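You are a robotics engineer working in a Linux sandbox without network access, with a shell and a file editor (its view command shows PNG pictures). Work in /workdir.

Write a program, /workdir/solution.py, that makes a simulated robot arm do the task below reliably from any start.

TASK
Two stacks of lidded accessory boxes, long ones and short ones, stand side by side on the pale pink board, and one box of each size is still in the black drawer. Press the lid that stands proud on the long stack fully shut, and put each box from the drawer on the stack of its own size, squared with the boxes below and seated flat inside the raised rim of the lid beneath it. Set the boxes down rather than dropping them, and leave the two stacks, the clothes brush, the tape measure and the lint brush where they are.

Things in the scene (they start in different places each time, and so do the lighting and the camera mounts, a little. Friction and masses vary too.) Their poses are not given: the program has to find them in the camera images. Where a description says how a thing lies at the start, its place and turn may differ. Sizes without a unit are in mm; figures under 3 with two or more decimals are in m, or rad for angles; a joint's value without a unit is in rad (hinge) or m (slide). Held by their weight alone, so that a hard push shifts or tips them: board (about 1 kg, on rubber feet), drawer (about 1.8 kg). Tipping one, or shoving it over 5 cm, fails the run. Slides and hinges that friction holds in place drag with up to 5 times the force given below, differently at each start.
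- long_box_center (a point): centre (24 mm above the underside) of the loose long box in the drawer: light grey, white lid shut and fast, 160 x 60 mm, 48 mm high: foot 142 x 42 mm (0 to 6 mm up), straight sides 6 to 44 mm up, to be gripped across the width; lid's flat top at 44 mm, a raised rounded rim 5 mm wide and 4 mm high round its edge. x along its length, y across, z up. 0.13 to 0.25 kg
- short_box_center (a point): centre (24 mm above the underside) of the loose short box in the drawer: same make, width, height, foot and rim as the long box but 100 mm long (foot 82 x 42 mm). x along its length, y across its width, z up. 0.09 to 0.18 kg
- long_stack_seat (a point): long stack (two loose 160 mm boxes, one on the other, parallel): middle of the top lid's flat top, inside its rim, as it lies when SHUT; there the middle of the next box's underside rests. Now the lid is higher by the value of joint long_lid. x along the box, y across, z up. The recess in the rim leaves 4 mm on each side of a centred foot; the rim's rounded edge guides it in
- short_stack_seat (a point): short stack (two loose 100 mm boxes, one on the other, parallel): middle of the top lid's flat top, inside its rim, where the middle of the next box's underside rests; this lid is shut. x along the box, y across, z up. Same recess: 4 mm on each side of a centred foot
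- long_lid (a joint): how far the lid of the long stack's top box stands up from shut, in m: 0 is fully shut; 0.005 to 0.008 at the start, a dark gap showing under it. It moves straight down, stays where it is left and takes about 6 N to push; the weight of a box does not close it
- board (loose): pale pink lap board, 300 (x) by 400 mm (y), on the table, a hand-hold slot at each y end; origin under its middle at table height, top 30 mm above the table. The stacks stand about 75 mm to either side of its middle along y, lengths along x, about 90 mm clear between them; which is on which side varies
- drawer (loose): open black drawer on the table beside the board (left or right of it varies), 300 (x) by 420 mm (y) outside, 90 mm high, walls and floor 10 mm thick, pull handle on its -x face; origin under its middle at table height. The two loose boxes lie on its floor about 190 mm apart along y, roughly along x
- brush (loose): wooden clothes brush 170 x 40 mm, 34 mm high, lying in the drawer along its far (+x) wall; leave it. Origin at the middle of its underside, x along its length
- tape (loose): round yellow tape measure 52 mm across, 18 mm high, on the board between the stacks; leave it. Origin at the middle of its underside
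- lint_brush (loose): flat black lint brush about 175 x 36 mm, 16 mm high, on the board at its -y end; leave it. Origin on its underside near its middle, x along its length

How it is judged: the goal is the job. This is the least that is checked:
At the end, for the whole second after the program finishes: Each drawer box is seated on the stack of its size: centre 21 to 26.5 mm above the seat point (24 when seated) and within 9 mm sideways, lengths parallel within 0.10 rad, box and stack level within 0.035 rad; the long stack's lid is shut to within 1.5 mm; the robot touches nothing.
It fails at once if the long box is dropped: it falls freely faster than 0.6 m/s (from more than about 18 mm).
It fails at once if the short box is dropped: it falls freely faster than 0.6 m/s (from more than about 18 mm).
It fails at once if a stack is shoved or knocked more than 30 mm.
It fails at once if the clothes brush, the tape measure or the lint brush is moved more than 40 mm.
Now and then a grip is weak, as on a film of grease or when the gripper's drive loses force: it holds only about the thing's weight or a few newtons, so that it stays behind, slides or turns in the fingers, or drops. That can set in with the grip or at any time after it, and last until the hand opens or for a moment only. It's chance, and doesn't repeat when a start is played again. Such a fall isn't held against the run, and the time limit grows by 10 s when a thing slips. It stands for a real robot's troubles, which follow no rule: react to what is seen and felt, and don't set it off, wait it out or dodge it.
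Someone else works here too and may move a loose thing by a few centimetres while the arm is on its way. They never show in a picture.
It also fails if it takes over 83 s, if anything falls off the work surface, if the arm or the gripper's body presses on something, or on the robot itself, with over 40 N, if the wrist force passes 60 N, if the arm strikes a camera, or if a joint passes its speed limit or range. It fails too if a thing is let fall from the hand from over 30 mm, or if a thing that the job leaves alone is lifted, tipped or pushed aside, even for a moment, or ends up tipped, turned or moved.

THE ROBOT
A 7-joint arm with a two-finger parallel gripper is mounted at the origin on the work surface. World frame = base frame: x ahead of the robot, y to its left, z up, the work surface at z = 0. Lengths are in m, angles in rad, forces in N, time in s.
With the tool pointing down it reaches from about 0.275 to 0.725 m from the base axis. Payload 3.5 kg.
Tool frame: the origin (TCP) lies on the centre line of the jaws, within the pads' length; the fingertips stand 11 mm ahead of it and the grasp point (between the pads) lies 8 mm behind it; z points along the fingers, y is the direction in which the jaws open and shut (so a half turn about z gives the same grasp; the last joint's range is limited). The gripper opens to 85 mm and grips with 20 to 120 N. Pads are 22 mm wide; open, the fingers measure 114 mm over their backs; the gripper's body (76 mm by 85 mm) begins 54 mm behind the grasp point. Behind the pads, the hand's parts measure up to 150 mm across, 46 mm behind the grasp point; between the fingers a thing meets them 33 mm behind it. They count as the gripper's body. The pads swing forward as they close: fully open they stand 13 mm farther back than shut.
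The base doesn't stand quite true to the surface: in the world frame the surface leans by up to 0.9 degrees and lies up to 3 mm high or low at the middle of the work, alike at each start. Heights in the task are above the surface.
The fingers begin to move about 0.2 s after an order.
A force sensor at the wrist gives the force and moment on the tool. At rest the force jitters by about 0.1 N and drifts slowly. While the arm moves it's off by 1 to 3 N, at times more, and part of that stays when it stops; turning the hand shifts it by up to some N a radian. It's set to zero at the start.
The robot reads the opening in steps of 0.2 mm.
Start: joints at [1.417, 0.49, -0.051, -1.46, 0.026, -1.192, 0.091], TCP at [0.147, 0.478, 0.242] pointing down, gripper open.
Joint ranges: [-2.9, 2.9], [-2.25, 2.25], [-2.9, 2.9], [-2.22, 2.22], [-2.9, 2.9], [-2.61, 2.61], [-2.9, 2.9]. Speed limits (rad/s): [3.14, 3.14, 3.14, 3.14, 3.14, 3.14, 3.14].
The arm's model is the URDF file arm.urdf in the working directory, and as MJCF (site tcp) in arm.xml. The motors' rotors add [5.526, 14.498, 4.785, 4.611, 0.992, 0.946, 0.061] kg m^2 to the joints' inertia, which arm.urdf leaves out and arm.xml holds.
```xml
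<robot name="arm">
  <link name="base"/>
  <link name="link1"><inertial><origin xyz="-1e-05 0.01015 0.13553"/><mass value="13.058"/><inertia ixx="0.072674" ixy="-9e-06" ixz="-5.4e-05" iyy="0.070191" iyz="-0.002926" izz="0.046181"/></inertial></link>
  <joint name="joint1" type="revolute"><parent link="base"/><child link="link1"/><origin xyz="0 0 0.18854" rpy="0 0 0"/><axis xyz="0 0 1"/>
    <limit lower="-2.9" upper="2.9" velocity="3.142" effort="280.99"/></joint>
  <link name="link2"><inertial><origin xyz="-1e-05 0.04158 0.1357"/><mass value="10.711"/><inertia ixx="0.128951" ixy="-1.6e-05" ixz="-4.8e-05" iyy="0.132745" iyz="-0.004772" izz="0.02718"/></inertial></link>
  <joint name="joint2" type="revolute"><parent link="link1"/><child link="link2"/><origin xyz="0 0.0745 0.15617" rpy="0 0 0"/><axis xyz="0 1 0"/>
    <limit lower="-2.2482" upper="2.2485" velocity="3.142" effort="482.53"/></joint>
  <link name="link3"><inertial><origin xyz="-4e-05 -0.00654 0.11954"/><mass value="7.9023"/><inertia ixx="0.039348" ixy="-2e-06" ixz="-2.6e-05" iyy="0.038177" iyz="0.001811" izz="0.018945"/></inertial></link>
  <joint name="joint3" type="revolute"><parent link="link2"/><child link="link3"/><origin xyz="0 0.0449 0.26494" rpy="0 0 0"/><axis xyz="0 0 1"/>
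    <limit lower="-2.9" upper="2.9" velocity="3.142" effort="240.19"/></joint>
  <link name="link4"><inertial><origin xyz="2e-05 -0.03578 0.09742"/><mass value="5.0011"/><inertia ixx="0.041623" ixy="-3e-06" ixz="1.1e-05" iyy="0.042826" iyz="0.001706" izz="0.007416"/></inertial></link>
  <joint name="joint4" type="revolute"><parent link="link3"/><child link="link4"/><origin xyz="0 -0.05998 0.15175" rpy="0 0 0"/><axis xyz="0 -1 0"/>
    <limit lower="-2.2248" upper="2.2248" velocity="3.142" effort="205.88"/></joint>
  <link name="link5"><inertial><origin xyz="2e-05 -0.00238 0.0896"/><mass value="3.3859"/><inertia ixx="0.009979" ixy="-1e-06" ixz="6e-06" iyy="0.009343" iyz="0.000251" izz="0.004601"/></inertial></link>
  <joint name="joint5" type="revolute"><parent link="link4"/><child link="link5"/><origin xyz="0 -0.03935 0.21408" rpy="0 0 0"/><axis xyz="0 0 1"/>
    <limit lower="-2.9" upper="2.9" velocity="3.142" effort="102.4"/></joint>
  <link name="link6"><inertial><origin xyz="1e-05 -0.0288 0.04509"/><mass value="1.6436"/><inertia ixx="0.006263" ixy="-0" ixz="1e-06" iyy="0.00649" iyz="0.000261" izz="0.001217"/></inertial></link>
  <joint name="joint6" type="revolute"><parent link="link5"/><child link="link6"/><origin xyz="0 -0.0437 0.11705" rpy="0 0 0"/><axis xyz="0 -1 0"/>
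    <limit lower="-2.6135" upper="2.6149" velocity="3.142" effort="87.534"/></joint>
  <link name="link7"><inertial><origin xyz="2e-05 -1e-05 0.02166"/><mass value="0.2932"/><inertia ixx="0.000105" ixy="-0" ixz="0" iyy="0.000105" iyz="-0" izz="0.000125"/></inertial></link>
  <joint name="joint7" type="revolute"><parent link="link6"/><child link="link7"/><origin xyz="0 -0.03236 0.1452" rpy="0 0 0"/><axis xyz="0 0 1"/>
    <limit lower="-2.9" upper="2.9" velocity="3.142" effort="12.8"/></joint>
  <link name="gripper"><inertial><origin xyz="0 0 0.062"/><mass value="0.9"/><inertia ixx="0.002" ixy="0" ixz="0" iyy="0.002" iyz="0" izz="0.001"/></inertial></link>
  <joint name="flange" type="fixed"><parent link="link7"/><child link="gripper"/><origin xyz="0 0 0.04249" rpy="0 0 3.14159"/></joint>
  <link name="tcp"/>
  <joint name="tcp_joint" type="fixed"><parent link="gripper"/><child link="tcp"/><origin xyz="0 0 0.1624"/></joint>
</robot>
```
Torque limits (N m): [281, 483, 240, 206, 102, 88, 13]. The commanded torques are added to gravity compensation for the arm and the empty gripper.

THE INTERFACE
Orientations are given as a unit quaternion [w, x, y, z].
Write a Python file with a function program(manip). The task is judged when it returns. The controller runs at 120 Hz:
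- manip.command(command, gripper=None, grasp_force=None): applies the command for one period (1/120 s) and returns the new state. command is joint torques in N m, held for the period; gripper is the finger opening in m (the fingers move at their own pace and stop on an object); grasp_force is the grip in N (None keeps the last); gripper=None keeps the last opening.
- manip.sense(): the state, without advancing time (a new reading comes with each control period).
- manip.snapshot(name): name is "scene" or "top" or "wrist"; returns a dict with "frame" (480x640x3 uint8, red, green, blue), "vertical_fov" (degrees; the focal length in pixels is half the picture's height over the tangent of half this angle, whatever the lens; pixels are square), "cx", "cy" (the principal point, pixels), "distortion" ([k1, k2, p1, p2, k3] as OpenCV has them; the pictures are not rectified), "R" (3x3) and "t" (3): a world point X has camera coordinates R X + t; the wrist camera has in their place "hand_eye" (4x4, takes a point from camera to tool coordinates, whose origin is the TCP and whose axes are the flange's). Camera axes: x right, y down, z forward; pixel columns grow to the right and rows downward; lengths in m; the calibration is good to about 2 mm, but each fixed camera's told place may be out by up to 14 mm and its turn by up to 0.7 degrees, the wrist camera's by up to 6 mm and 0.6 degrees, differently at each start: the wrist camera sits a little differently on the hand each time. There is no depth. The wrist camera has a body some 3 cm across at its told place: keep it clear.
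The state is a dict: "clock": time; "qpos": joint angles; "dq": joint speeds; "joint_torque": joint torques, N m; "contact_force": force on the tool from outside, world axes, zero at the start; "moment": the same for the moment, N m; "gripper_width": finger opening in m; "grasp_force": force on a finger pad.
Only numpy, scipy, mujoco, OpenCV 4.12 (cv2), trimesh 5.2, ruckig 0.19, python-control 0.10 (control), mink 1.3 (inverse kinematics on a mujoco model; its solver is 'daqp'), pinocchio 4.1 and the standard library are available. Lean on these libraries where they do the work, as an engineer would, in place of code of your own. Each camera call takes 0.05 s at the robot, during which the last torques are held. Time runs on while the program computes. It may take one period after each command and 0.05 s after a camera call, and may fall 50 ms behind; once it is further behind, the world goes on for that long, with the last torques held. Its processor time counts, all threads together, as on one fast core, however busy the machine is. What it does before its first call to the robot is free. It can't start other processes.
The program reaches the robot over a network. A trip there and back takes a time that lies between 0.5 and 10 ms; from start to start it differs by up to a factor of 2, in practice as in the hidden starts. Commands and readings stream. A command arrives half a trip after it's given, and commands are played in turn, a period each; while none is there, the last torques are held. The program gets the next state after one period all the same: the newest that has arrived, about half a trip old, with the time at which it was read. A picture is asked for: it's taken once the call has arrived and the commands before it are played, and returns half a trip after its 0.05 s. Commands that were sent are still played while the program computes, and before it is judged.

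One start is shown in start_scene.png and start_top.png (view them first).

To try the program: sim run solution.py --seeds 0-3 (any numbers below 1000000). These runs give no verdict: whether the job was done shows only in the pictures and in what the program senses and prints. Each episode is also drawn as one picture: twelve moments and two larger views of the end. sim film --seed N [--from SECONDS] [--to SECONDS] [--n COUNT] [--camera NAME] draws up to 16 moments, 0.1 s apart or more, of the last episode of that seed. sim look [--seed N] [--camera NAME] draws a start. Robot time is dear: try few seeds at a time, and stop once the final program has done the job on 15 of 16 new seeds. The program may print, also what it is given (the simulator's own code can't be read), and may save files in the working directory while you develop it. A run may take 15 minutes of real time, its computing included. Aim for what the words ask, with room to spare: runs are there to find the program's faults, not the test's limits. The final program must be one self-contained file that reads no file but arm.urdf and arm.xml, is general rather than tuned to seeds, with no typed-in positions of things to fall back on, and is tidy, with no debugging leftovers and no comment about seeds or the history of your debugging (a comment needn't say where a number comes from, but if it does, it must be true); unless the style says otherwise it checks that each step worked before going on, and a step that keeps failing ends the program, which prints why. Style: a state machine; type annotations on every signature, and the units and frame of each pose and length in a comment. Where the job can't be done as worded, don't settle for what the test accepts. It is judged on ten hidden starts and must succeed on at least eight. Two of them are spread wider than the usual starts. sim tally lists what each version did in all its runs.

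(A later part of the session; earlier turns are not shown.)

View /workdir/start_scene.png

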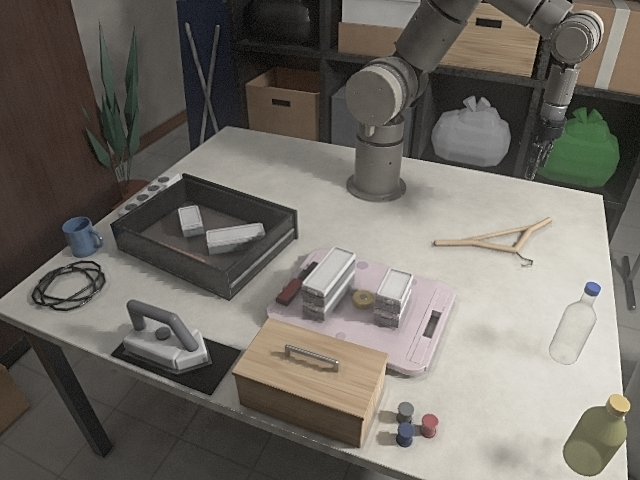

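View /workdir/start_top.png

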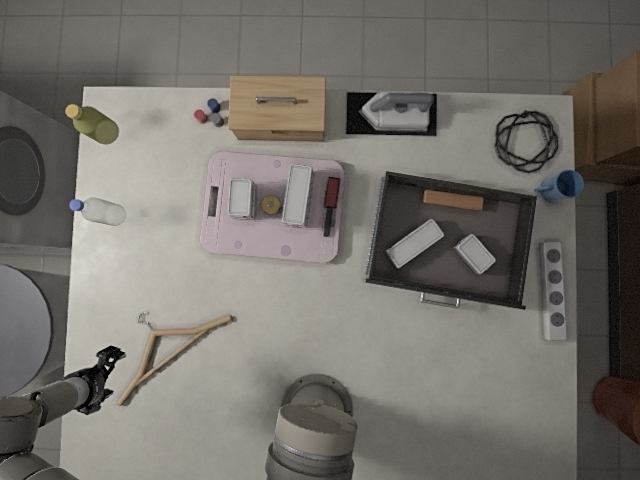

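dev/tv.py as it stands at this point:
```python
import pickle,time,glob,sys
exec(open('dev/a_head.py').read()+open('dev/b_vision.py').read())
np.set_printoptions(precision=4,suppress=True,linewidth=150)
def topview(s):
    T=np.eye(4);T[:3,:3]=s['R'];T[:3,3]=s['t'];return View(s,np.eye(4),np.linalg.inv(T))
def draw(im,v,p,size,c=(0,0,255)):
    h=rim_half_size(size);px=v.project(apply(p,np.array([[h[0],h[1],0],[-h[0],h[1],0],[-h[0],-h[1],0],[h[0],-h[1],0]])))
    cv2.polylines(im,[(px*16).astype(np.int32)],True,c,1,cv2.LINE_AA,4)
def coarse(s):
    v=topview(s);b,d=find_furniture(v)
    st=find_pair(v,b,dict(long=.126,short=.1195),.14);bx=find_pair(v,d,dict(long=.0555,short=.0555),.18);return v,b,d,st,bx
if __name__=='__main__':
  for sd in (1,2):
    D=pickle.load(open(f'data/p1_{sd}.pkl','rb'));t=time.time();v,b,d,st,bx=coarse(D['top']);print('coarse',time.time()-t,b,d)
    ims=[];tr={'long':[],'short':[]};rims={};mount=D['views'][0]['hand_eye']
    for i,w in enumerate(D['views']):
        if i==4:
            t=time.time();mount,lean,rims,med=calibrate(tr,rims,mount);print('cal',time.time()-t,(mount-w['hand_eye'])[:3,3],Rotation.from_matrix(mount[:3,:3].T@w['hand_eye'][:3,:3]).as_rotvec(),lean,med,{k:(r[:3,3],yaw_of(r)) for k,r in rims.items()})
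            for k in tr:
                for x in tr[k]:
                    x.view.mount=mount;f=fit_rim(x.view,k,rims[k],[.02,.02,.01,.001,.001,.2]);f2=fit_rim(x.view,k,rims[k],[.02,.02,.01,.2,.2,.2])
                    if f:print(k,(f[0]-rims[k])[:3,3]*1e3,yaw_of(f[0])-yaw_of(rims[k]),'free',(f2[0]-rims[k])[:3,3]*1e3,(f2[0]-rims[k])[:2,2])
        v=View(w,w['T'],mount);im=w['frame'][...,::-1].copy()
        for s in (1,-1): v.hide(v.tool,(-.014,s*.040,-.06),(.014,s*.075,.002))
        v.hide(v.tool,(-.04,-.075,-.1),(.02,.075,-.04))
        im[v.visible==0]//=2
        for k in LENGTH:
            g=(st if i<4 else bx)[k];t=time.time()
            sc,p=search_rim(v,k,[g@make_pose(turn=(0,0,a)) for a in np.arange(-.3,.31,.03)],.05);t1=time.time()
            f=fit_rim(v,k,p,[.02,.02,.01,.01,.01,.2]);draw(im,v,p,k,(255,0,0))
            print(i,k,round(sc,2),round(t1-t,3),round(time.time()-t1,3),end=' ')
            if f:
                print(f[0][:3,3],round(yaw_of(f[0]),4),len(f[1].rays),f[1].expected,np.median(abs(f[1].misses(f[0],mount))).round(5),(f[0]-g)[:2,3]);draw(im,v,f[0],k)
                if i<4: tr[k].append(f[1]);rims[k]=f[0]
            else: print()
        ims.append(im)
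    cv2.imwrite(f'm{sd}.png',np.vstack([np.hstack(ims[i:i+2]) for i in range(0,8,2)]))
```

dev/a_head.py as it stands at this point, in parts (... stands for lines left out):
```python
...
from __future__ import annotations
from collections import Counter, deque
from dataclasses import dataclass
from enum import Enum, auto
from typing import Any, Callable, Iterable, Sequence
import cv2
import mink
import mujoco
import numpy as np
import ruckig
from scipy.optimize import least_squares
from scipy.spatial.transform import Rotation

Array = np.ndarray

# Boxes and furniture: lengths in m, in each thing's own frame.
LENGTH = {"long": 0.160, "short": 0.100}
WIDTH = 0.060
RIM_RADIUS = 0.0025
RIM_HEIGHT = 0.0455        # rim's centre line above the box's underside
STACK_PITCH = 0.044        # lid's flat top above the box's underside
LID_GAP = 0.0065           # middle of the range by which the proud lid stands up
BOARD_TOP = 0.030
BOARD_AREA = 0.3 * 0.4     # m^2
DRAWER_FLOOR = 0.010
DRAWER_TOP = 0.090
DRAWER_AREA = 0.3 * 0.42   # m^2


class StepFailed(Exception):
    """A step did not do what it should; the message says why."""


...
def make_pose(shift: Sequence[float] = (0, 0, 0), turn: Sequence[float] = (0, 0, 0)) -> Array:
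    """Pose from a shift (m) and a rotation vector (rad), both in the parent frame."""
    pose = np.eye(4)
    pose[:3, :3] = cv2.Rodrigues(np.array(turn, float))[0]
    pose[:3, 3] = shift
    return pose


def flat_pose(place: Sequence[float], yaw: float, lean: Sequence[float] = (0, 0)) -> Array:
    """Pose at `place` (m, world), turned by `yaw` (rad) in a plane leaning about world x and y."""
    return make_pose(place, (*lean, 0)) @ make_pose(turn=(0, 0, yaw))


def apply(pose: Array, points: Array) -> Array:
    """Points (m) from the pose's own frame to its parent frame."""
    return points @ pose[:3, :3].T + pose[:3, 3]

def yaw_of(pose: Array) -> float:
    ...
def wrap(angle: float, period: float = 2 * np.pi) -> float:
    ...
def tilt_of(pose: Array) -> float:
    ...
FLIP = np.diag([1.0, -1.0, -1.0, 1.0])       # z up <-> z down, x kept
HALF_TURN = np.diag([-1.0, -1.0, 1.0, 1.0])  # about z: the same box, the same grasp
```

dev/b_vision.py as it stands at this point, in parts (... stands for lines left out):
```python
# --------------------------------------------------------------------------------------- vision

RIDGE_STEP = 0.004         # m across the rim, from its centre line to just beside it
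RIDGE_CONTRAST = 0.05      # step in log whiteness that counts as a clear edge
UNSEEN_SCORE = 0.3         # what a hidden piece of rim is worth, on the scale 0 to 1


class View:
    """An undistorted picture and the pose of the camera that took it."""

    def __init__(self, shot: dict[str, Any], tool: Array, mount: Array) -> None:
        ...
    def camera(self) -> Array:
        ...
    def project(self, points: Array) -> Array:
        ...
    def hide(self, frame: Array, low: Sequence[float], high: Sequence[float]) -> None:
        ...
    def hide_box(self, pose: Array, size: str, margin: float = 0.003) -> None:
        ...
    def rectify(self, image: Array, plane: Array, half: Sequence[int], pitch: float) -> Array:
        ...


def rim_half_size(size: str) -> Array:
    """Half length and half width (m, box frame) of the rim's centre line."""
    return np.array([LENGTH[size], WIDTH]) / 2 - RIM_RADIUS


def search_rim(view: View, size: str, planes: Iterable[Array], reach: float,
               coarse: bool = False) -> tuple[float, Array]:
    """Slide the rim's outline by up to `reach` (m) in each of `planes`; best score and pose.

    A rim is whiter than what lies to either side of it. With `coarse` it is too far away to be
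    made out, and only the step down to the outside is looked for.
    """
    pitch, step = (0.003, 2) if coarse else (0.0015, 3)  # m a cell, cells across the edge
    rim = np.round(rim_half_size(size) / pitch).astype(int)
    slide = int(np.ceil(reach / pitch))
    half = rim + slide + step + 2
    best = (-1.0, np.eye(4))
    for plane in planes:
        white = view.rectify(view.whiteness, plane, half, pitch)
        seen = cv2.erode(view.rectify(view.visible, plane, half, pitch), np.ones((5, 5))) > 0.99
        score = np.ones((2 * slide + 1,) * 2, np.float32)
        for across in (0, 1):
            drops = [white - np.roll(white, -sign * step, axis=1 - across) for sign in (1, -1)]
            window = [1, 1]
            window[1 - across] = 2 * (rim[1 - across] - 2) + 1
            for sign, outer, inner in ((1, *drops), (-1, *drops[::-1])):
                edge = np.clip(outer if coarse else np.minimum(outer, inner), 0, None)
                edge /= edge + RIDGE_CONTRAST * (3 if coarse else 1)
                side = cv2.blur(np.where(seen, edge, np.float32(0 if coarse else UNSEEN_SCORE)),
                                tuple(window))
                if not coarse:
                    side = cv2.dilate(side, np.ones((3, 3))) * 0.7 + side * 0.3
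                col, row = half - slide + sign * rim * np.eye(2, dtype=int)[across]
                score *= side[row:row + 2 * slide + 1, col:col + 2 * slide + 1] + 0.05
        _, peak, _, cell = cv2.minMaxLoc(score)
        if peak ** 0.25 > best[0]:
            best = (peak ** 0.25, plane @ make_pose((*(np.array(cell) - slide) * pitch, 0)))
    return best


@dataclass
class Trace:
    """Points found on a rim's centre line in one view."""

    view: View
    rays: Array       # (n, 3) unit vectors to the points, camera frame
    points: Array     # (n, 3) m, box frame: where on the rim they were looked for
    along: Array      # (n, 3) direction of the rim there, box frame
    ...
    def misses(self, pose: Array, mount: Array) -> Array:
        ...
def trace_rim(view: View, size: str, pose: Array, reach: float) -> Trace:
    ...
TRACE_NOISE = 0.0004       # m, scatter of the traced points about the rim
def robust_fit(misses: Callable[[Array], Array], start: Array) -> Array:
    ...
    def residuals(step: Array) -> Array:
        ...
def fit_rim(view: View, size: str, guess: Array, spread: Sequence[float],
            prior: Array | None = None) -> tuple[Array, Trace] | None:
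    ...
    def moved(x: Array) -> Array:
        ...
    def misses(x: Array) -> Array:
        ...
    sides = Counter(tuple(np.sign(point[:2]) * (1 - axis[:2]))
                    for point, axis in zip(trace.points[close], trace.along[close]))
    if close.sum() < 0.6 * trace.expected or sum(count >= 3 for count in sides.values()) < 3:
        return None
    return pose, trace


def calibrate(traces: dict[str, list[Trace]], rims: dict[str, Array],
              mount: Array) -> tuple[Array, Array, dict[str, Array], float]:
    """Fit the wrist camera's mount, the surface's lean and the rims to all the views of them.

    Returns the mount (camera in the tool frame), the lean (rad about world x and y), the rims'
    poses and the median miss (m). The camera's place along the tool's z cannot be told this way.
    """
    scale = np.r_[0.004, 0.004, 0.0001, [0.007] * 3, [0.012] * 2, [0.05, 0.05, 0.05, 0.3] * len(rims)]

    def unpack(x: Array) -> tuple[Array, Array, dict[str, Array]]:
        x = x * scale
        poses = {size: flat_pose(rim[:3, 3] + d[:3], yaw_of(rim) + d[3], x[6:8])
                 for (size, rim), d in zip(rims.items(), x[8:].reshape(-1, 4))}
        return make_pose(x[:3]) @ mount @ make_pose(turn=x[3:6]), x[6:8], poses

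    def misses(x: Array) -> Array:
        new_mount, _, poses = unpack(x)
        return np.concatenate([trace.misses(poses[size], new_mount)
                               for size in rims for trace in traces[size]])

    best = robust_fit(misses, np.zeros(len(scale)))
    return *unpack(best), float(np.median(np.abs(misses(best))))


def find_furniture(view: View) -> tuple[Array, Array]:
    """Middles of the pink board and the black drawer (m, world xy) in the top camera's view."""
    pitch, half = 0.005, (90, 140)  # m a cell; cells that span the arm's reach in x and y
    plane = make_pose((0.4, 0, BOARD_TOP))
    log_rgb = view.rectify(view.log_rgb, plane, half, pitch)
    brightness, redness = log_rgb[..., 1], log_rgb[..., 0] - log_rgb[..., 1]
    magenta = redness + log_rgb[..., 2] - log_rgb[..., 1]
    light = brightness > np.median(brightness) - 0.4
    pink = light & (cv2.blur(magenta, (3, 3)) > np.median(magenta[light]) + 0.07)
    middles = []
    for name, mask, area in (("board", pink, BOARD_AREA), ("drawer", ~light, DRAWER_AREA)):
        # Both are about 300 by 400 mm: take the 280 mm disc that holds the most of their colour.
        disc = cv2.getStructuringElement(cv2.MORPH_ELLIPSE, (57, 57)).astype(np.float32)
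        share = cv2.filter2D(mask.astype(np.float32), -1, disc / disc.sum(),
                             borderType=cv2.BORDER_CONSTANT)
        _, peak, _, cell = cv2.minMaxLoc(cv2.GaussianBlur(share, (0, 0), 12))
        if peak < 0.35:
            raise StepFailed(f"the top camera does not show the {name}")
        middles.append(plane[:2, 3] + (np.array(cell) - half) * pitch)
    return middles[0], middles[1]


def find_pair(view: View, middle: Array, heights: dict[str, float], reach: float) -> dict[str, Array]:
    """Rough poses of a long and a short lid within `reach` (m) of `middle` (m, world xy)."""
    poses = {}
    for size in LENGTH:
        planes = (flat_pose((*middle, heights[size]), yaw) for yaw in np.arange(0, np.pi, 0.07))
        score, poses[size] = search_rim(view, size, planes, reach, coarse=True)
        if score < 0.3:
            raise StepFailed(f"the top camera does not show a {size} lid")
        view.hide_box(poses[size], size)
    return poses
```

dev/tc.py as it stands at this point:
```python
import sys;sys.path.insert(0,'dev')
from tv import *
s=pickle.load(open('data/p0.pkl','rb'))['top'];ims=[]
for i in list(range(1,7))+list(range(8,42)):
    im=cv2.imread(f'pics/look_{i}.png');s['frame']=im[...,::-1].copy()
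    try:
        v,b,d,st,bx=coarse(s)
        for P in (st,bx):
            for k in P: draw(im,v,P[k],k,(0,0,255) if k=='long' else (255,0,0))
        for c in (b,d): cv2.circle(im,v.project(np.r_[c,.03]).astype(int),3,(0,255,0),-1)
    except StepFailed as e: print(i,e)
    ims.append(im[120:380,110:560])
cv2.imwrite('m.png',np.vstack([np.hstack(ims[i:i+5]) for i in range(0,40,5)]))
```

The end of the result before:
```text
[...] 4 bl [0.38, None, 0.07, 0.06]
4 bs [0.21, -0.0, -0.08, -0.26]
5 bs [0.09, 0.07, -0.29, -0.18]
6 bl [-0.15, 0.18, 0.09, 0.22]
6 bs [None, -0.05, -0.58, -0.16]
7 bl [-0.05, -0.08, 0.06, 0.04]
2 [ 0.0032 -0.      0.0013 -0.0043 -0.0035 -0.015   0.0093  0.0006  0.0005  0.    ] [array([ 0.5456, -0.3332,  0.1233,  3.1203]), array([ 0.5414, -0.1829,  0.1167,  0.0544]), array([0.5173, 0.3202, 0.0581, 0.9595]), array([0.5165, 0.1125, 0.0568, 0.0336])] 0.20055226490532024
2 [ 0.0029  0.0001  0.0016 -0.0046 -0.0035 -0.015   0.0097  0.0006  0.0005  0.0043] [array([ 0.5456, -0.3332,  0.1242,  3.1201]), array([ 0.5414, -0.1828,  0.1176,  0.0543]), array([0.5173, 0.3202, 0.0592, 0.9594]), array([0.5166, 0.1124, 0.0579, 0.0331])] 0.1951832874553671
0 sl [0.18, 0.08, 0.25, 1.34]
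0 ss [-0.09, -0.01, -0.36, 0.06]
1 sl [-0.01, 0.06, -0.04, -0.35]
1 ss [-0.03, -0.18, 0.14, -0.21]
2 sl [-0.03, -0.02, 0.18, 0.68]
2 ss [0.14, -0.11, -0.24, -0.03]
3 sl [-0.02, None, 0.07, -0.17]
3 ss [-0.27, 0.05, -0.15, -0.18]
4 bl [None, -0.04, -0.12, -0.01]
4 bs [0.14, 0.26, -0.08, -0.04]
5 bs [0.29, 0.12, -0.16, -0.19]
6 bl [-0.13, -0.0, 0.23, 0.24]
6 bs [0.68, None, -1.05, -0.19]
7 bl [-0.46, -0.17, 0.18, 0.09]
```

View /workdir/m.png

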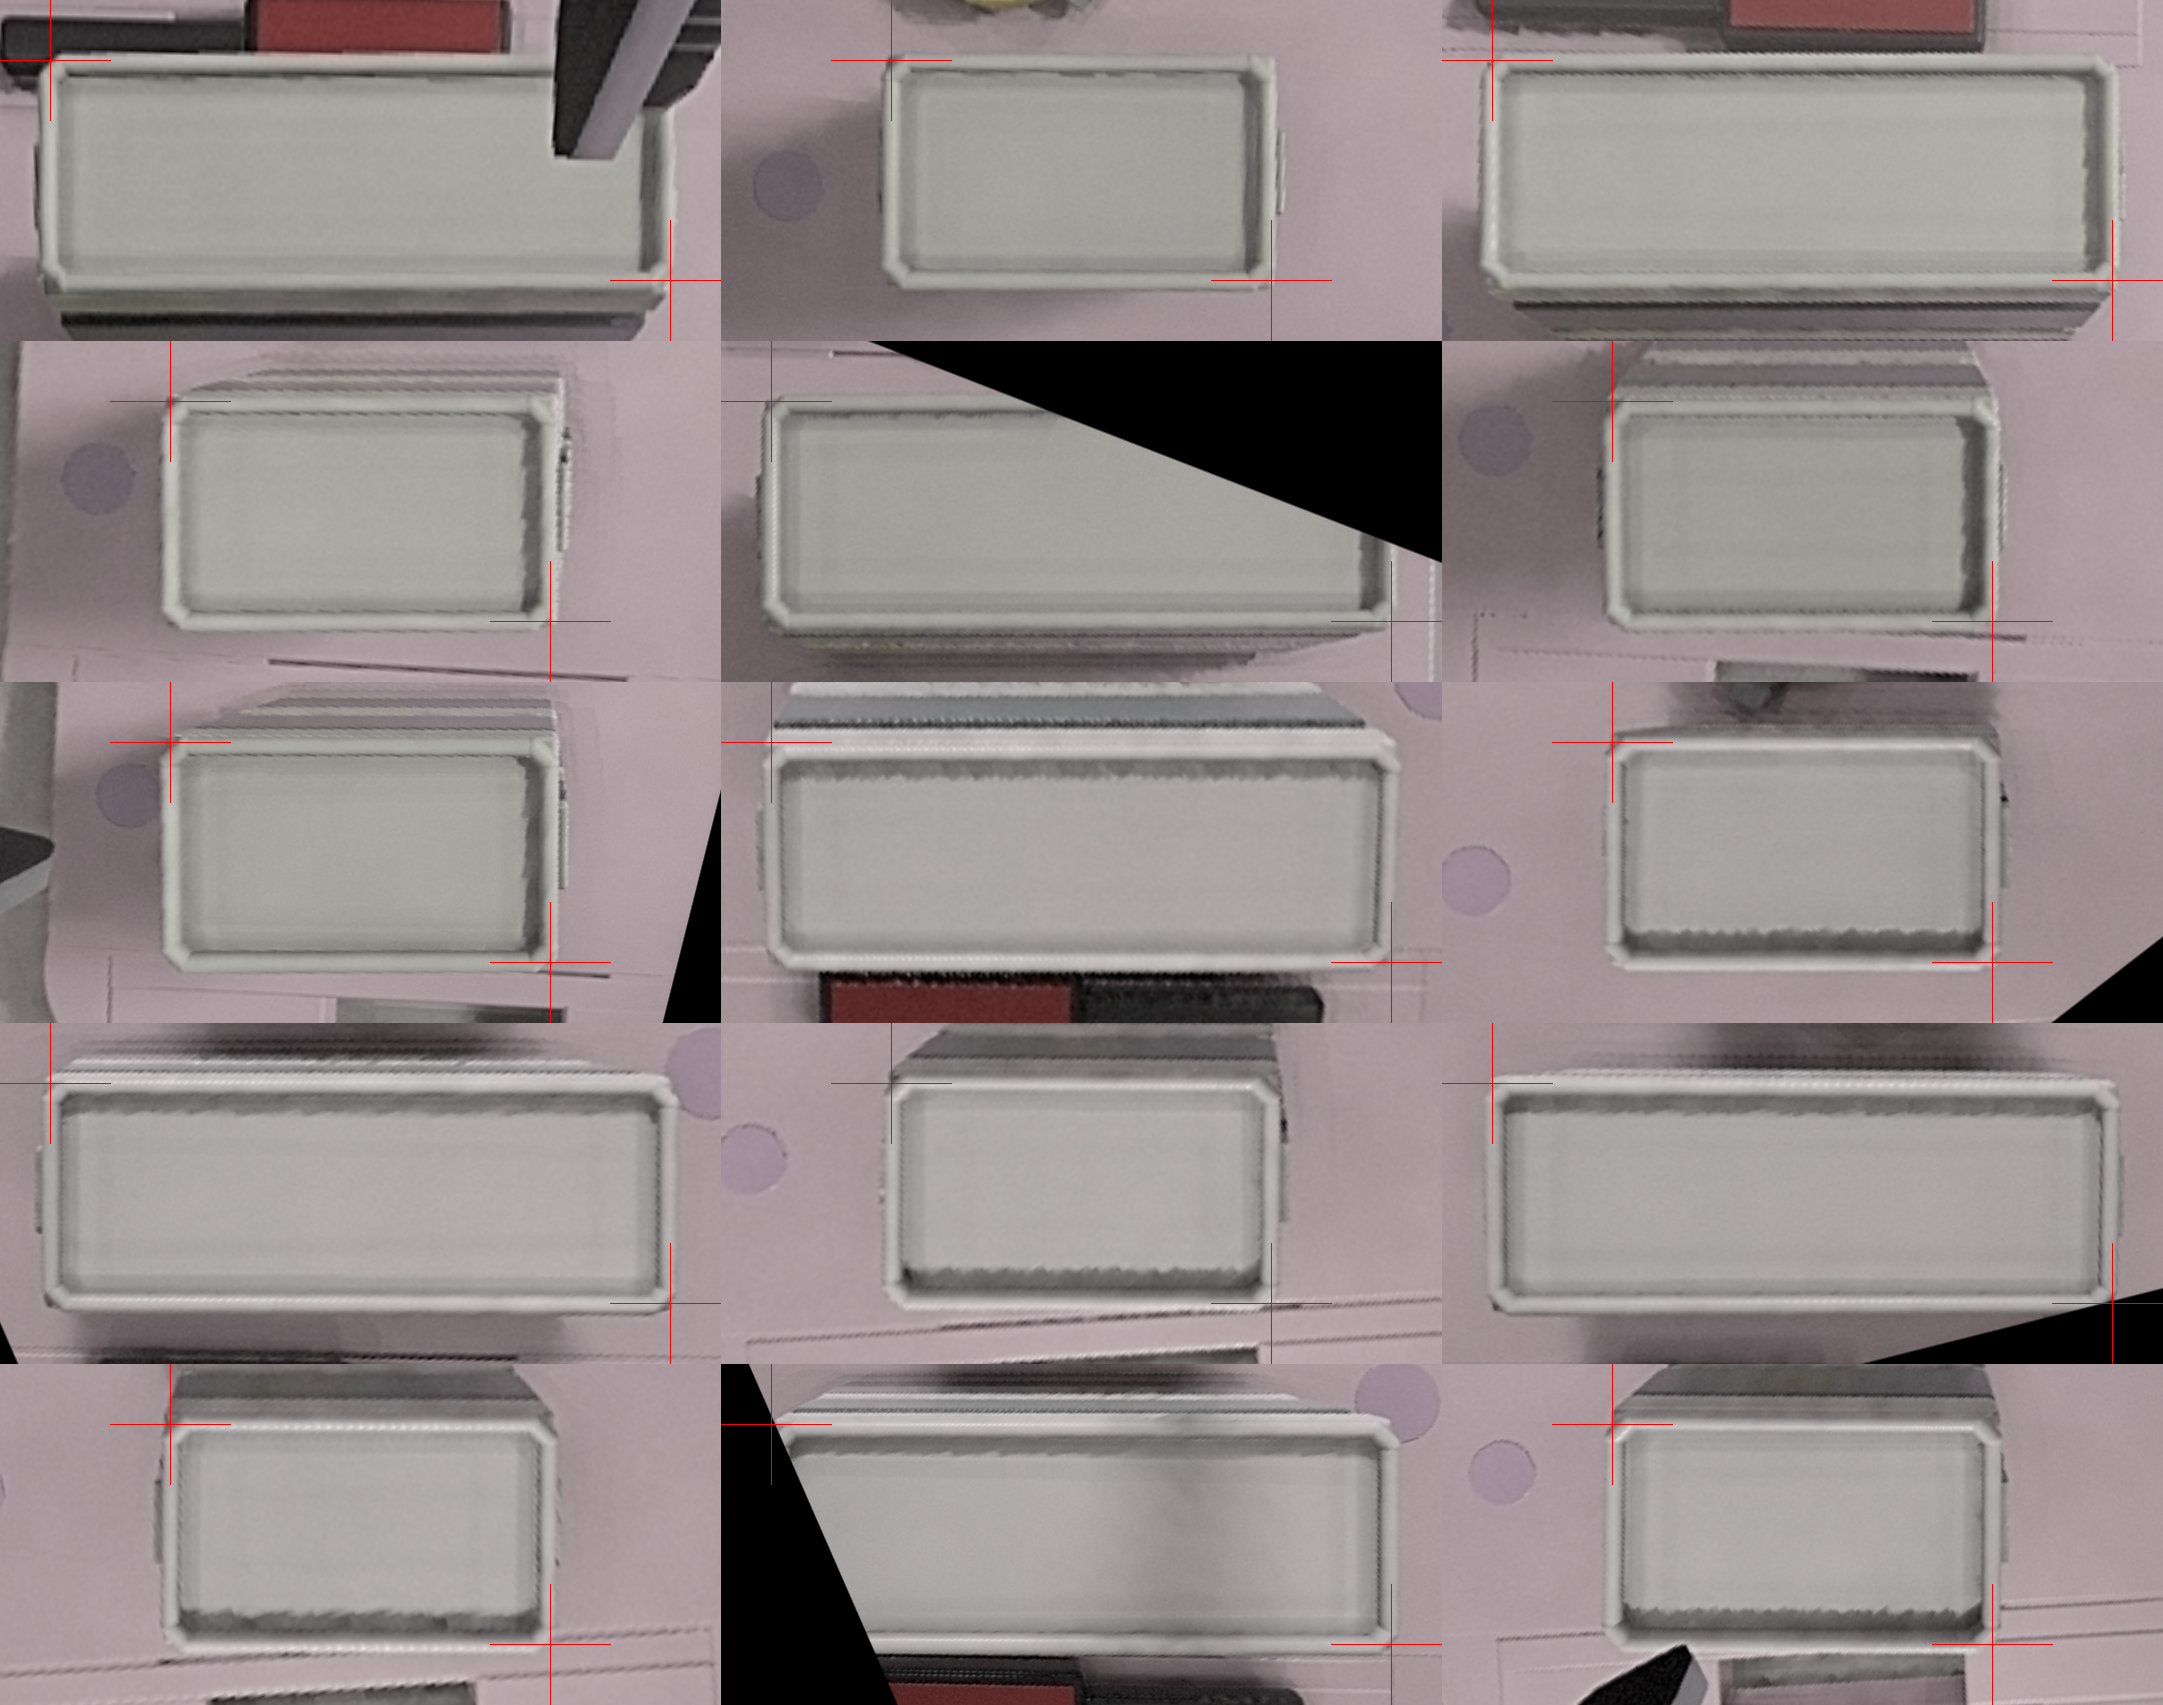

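```bash
cd /workdir; python3 - <<'E'
s=open('dev/a_head.py').read()
s=s.replace('RIM_RADIUS = 0.0025','RIM_RADIUS = 0.002').replace('RIM_HEIGHT = 0.0455 ','RIM_HEIGHT = 0.046  ')
s=s.replace('BOARD_AREA = 0.3 * 0.4     # m^2','BOARD_HALF = (0.150, 0.200)\nSTACK_SPACING = 0.075      # from the board\'s middle to each stack, along its y').replace('DRAWER_AREA = 0.3 * 0.42   # m^2','DRAWER_HALF = (0.150, 0.210)')
s=s.replace('''def flat_pose(place: Sequence[float], yaw: float, lean: Sequence[float] = (0, 0)) -> Array:
    """Pose at `place` (m, world), turned by `yaw` (rad) in a plane leaning about world x and y."""
    return make_pose(place, (*lean, 0)) @ make_pose(turn=(0, 0, yaw))
''','''def flat_pose(place: Sequence[float], yaw: float) -> Array:
    """Level pose at `place` (m), turned by `yaw` (rad), both in the parent frame."""
    return make_pose(place, (0, 0, yaw))
''')
open('dev/a_head.py','w').write(s)
s=open('dev/b_vision.py').read()
s=s.replace('RIDGE_STEP = 0.004         # m across the rim, from its centre line to just beside it\n','')
a=s.index('def search_rim');b=s.index('@dataclass\nclass Trace')
s=s[:a]+'''def search_outline(view: View, image: Array, half_size: Sequence[float], planes: Iterable[Array],
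                   reach: Sequence[float], pitch: float, contrast: float,
                   ridge: bool = False) -> tuple[float, Array]:
    """Slide a rectangle about in each of `planes`; the best score (0 to 1) and its pose.

    `half_size`, `reach` (how far to slide) and `pitch` (in what steps) are m in the plane's x, y.
    `image` is to be higher on the outline than just outside it, by about `contrast`, and with
    `ridge` also higher than just inside it.
    """
    step = 3 if ridge else 2  # cells across an edge
    outline, slide = (np.round(np.array(span) / pitch).astype(int) for span in (half_size, reach))
    half = outline + slide + step + 2
    unseen = np.float32(UNSEEN_SCORE if ridge else 0)
    best = (-1.0, np.eye(4))
    for plane in planes:
        level = view.rectify(image, plane, half, pitch)
        seen = cv2.erode(view.rectify(view.visible, plane, half, pitch), np.ones((5, 5))) > 0.99
        score = np.ones(2 * slide[::-1] + 1, np.float32)
        for across in (0, 1):
            drops = [level - np.roll(level, -sign * step, axis=1 - across) for sign in (1, -1)]
            window = [1, 1]
            window[1 - across] = 2 * (outline[1 - across] - 2) + 1
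            for sign, outer, inner in ((1, *drops), (-1, *drops[::-1])):
                edge = np.maximum(np.minimum(outer, inner) if ridge else outer, 0)
                side = cv2.blur(np.where(seen, edge / (edge + contrast), unseen), tuple(window))
                side = 0.4 * side + 0.6 * cv2.dilate(side, np.ones((3, 3)))  # allow a cell of error
                col, row = half - slide + sign * outline * np.eye(2, dtype=int)[across]
                score *= side[row:row + score.shape[0], col:col + score.shape[1]] + 0.05
        _, peak, _, cell = cv2.minMaxLoc(score)
        if peak ** 0.25 > best[0]:
            best = (peak ** 0.25, plane @ make_pose((*(cell - slide) * pitch, 0)))
    return best


def search_rim(view: View, size: str, planes: Iterable[Array],
               reach: Sequence[float]) -> tuple[float, Array]:
    """Best score and pose of a rim within `reach` (m in x, y) of one of `planes`, seen close up."""
    return search_outline(view, view.whiteness, rim_half_size(size), planes, reach,
                          0.0015, RIDGE_CONTRAST, ridge=True)


'''+s[b:]
a=s.index('def calibrate')
s=s[:a]+'''def calibrate(traces: dict[str, list[Trace]], rims: dict[str, Array],
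              mount: Array) -> tuple[Array, dict[str, Array], float]:
    """Fit the wrist camera's mount and the rims together to all the views of them.

    Returns the mount (camera in the tool frame), the rims' poses and the median miss (m).
    The camera's place along the tool's z cannot be told this way.
    """
    scale = np.r_[[0.003] * 2, [0.003] * 3, [0.05, 0.05, 0.05, 0.3] * len(rims)]  # m and rad

    def unpack(x: Array) -> tuple[Array, dict[str, Array]]:
        x = x * scale
        poses = {size: flat_pose(rim[:3, 3] + change[:3], yaw_of(rim) + change[3])
                 for (size, rim), change in zip(rims.items(), x[5:].reshape(-1, 4))}
        return make_pose((*x[:2], 0)) @ mount @ make_pose(turn=x[2:5]), poses

    def misses(x: Array) -> Array:
        new_mount, poses = unpack(x)
        return np.concatenate([trace.misses(poses[size], new_mount)
                               for size in rims for trace in traces[size]])

    best = robust_fit(misses, np.zeros(len(scale)))
    return *unpack(best), float(np.median(np.abs(misses(best))))


def read_layout(view: View) -> tuple[dict[str, Array], dict[str, Array]]:
    """Rough poses of the stacks and of the drawer's boxes, by size, from the top camera's view."""
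    red, green, blue = cv2.split(view.log_rgb)

    def furniture(name: str, image: Array, half_size: Sequence[float], height: float,
                  contrast: float) -> Array:
        planes = (flat_pose((0.4, 0, height), yaw) for yaw in np.arange(-1.2, 1.2, 0.06))
        score, pose = search_outline(view, image, half_size, planes, (0.5, 0.55), 0.007, contrast)
        if score < 0.4:
            raise StepFailed(f"the top camera does not show the {name}")
        return pose

    def lid(size: str, middle: Array, height: float, turn: float,
            reach: Sequence[float]) -> tuple[float, Array]:
        planes = (flat_pose((*middle[:2, 3], height), yaw_of(middle) + yaw)
                  for yaw in np.arange(-turn, turn, 0.06))
        return search_outline(view, view.whiteness, rim_half_size(size), planes, reach, 0.003, 0.2)

    board = furniture("board", red + blue - 2 * green, BOARD_HALF, BOARD_TOP, 0.08)
    shut = BOARD_TOP + STACK_PITCH + RIM_HEIGHT
    layouts = [{size: lid(size, board @ make_pose((0, sign * side * STACK_SPACING, 0)),
                          shut + gap, 0.36, (0.07, 0.035))
                for size, sign, gap in (("long", 1, LID_GAP), ("short", -1, 0))} for side in (1, -1)]
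    stacks = max(layouts, key=lambda layout: layout["long"][0] * layout["short"][0])

    drawer = furniture("drawer", -green, DRAWER_HALF, DRAWER_TOP, 0.5)
    for side in (1, -1):  # keep the search between the walls
        view.hide(drawer, (side * 0.15, -0.4, 0), (side * 0.4, 0.4, 0))
        view.hide(drawer, (-0.4, side * 0.21, 0), (0.4, side * 0.4, 0))
    boxes = {}
    for size in LENGTH:
        boxes[size] = lid(size, drawer, DRAWER_FLOOR + RIM_HEIGHT, np.pi / 2, (0.18, 0.18))
        view.hide_box(boxes[size][1], size, margin=-0.008)
    if min(score for score, _ in (*stacks.values(), *boxes.values())) < 0.25:
        raise StepFailed("the top camera does not show all four lids")
    return tuple({size: pose for size, (_, pose) in found.items()} for found in (stacks, boxes))


'''
open('dev/b_vision.py','w').write(s)
s=open('dev/tv.py').read()
s=s.replace("b,d=find_furniture(v)\n    st=find_pair(v,b,dict(long=.126,short=.1195),.14);bx=find_pair(v,d,dict(long=.0555,short=.0555),.18);return v,b,d,st,bx","st,bx=read_layout(v);return v,0,0,st,bx").replace('mount,lean,rims','mount,rims').replace('lean,med','med').replace('.03)],.05)','.03)],(.05,.05))')
open('dev/tv.py','w').write(s)
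s=open('dev/tc.py').read()
s=s.replace("        for c in (b,d): cv2.circle(im,v.project(np.r_[c,.03]).astype(int),3,(0,255,0),-1)\n","").replace("s=pickle","import tv\nso=tv.search_outline\ndef sp(*a,**k):\n    r=so(*a,**k);print(round(r[0],2),end=' ');return r\ntv.search_outline=sp\ns=pickle").replace("    try:","    print();print(i,end=': ')\n    try:")
open('dev/tc.py','w').write(s)
E
export OMP_NUM_THREADS=1;python3 dev/tv.py;python3 dev/tc.py
```

View /workdir/m.png

```text
coarse 0.6818358898162842 0 0
0 long 0.51 0.047 0.037 
0 short 0.81 0.041 0.027 [0.3253 0.2884 0.1235] 0.3654 30 30 0.00019 [ 0.0056 -0.0235]
1 long 0.75 0.049 0.031 [0.4164 0.1669 0.1292] 0.3955 42 42 4e-05 [ 0.0037 -0.0168]
1 short 0.8 0.043 0.026 [0.325  0.2948 0.125 ] 0.3655 30 30 3e-05 [ 0.0053 -0.0171]
2 long 0.58 0.048 0.032 [0.4227 0.169  0.1294] 0.3934 27 27 4e-05 [ 0.01   -0.0148]
2 short 0.81 0.043 0.035 [0.331  0.2971 0.1237] 0.3679 30 30 4e-05 [ 0.0113 -0.0148]
3 long 0.55 0.049 0.041 
3 short 0.79 0.044 0.031 [0.3249 0.2947 0.1248] 0.3692 30 30 0.00015 [ 0.0052 -0.0172]
cal 0.15474772453308105 [0.0018 0.0038 0.    ] [-0.0007 -0.0032 -0.0017] 0.00013564520352675474 {'short': (array([0.329 , 0.2922, 0.1241]), 0.3664346947641057), 'long': (array([0.4207, 0.1642, 0.1295]), 0.3939842435824254)}
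long [ 0.1113 -0.159  -0.2844] 0.0008960102299152561 free [ 0.2007 -0.0291 -0.0073] [ 0.0152 -0.0129]
long [-0.0124  0.081  -0.1421] -0.0014909026347459942 free [0.3952 0.3759 0.242 ] [ 0.0403 -0.0248]
short [-0.1751 -0.0095 -0.9191] -0.0011249277914730516 free [ 0.0748  0.1544 -1.4836] [0.0407 0.012 ]
short [ 0.2625 -0.159   0.4937] -0.0020509837181030832 free [ 0.131  -0.0488 -0.4651] [ 0.0223 -0.0182]
short [-0.052   0.1644 -0.4474] -0.0004034594750951248 free [-0.1042  0.2183 -0.7992] [ 0.0035 -0.0131]
short [0.0292 0.0659 0.3793] 0.0031826898840638385 free [ 0.0629 -0.0378  0.1976] [ 0.0079 -0.0278]
4 long 0.49 0.047 0.028 [ 0.5405 -0.3204  0.05  ] 0.8068 29 29 2e-05 [ 0.0105 -0.024 ]
4 short 0.84 0.042 0.032 [ 0.5524 -0.1009  0.0558] -0.346 30 30 3e-05 [ 0.0099 -0.0187]
5 long 0.45 0.048 0.032 
5 short 0.82 0.046 0.031 [ 0.5526 -0.1007  0.056 ] -0.3442 30 30 3e-05 [ 0.0101 -0.0185]
6 long 0.76 0.048 0.029 [ 0.54   -0.318   0.0542] 0.8081 42 42 4e-05 [ 0.01   -0.0216]
6 short 0.54 0.041 0.027 [ 0.5523 -0.0994  0.0544] -0.3504 20 20 3e-05 [ 0.0098 -0.0172]
7 long 0.77 0.049 0.029 [ 0.5401 -0.3178  0.0541] 0.8088 42 42 0.0002 [ 0.0101 -0.0214]
7 short 0.37 0.04 0.003 
coarse 0.6488888263702393 0 0
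0 long 0.76 0.047 0.036 [ 0.5444 -0.3376  0.1234] -0.021 35 38 9e-05 [-0.0146 -0.0076]
0 short 0.78 0.046 0.033 [ 0.5405 -0.1865  0.1153] 0.0545 30 30 0.00018 [-0.0126 -0.0069]
1 long 0.78 0.048 0.033 [ 0.5416 -0.3329  0.1238] -0.0215 42 42 4e-05 [-0.0174 -0.0029]
1 short 0.72 0.044 0.026 [ 0.5376 -0.1821  0.1159] 0.0534 30 30 0.00017 [-0.0156 -0.0025]
2 long 0.76 0.044 0.04 [ 0.5455 -0.3291  0.1238] -0.0266 40 40 0.00023 [-0.0135  0.0009]
2 short 0.74 0.041 0.031 [ 0.5411 -0.1785  0.1159] 0.0484 30 30 4e-05 [-0.012   0.0012]
3 long 0.63 0.047 0.034 [ 0.5422 -0.3322  0.1253] -0.0197 33 33 2e-05 [-0.0168 -0.0022]
3 short 0.66 0.044 0.031 [ 0.5378 -0.182   0.1165] 0.0493 25 25 3e-05 [-0.0154 -0.0023]
cal 0.26262712478637695 [0.0039 0.0003 0.    ] [0.0003 0.0058 0.    ] 0.00016628247669477945 {'long': (array([ 0.5453, -0.3334,  0.1235]), -0.02241407330325432), 'short': (array([ 0.5417, -0.1826,  0.1162]), 0.049505617777006884)}
long [-0.0125 -0.1319  0.013 ] 0.0006781519193080864 free [ 0.3594 -0.3579 -0.461 ] [ 0.0199 -0.012 ]
long [ 0.2141  0.0538 -0.0623] 0.00034049301736436416 free [0.2547 0.0905 0.1686] [-0.0001 -0.0254]
long [-0.2676  0.0194 -0.2595] -0.00080272023651232 free [1.2394 0.3902 1.5417] [0.0745 0.0207]
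long [0.7129 0.2893 1.1565] -0.0001985170450070975 free [0.4007 0.3776 1.647 ] [-0.0142 -0.0047]
short [-0.0664 -0.0275 -0.2711] 0.0010254458842887115 free [ 0.0698  0.1765 -0.7677] [0.0252 0.0311]
short [ 0.0795  0.1345 -0.0097] -0.000470395718370549 free [ 0.2256  0.2222 -0.2782] [0.0175 0.0152]
short [-0.0679 -0.0756 -0.1355] -0.00029023624611004134 free [-0.0926 -0.1351  0.1368] [0.0013 0.0119]
short [ 0.162  -0.2485  0.7562] -0.0013976113308222238 free [0.2749 0.0235 0.353 ] [ 0.0236 -0.0031]
4 long 0.48 0.05 0.03 [0.5181 0.3211 0.0574] 0.9511 27 27 2e-05 [-0.012  -0.0058]
4 short 0.81 0.043 0.032 [0.5165 0.1125 0.0571] 0.0318 30 30 3e-05 [-0.0122 -0.0054]
5 long 0.42 0.047 0.004 
5 short 0.8 0.046 0.028 [0.5165 0.1127 0.0565] 0.0306 30 30 5e-05 [-0.0122 -0.0053]
6 long 0.82 0.049 0.033 [0.5175 0.32   0.0597] 0.9532 42 42 3e-05 [-0.0125 -0.0069]
6 short 0.53 0.043 0.028 [0.5151 0.1093 0.0536] 0.0463 16 16 9e-05 [-0.0136 -0.0086]
7 long 0.83 0.049 0.031 [0.5173 0.3202 0.0587] 0.9537 42 42 1e-05 [-0.0128 -0.0067]
7 short 0.35 0.043 0.003 

1: 0.43 0.32 0.34 0.48 0.42 0.61 0.81 0.84 
2: 0.4 2 the top camera does not show the board

3: 0.45 0.36 0.56 0.34 0.32 0.55 0.81 0.83 
4: 0.35 4 the top camera does not show the board

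5: 0.5 0.45 0.56 0.33 0.35 0.58 0.82 0.85 
6: 0.42 0.23 0.31 0.44 0.41 0.57 0.76 0.8 
8: 0.49 0.45 0.62 0.38 0.35 0.62 0.77 0.83 
9: 0.46 0.51 0.62 0.32 0.33 0.64 0.83 0.8 
10: 0.49 0.27 0.4 0.4 0.35 0.53 0.78 0.85 
11: 0.44 0.43 0.36 0.52 0.51 0.56 0.72 0.78 
12: 0.46 0.27 0.34 0.49 0.45 0.58 0.79 0.86 
13: 0.52 0.46 0.56 0.4 0.34 0.54 0.82 0.79 
14: 0.42 0.39 0.57 0.37 0.32 0.51 0.79 0.77 
15: 0.45 0.47 0.48 0.37 0.35 0.58 0.82 0.81 
16: 0.39 16 the top camera does not show the board

17: 0.47 0.46 0.53 0.36 0.33 0.55 0.77 0.82 
18: 0.43 0.46 0.46 0.36 0.3 0.54 0.77 0.75 
19: 0.44 0.27 0.41 0.52 0.43 0.56 0.82 0.78 
20: 0.33 20 the top camera does not show the board

21: 0.55 0.42 0.63 0.36 0.31 0.5 0.84 0.74 
22: 0.47 0.44 0.48 0.29 0.31 0.53 0.72 0.75 
23: 0.53 0.36 0.32 0.4 0.44 0.64 0.79 0.75 
24: 0.41 0.34 0.35 0.52 0.52 0.58 0.79 0.79 
25: 0.45 0.43 0.59 0.45 0.32 0.57 0.81 0.84 
26: 0.32 26 the top camera does not show the board

27: 0.37 27 the top camera does not show the board

28: 0.48 0.36 0.67 0.45 0.29 0.57 0.84 0.79 
29: 0.51 0.41 0.6 0.32 0.32 0.56 0.83 0.8 
30: 0.47 0.25 0.33 0.48 0.47 0.63 0.81 0.84 
31: 0.45 0.52 0.54 0.31 0.35 0.5 0.78 0.76 
32: 0.51 0.24 0.39 0.52 0.36 0.43 0.76 0.82 
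33: 0.45 0.3 0.42 0.36 0.28 0.62 0.75 0.83 
34: 0.57 0.41 0.56 0.33 0.3 0.61 0.73 0.83 
35: 0.42 0.43 0.56 0.44 0.31 0.55 0.76 0.73 
36: 0.45 0.38 0.53 0.3 0.31 0.56 0.78 0.75 
37: 0.39 37 the top camera does not show the board

38: 0.56 0.47 0.54 0.36 0.33 0.61 0.78 0.8 
39: 0.45 0.43 0.45 0.37 0.29 0.48 0.78 0.78 
40: 0.43 0.31 0.35 0.49 0.4 0.53 0.84 0.81 
41: 0.46 0.39 0.36 0.52 0.43 0.53 0.81 0.77
```

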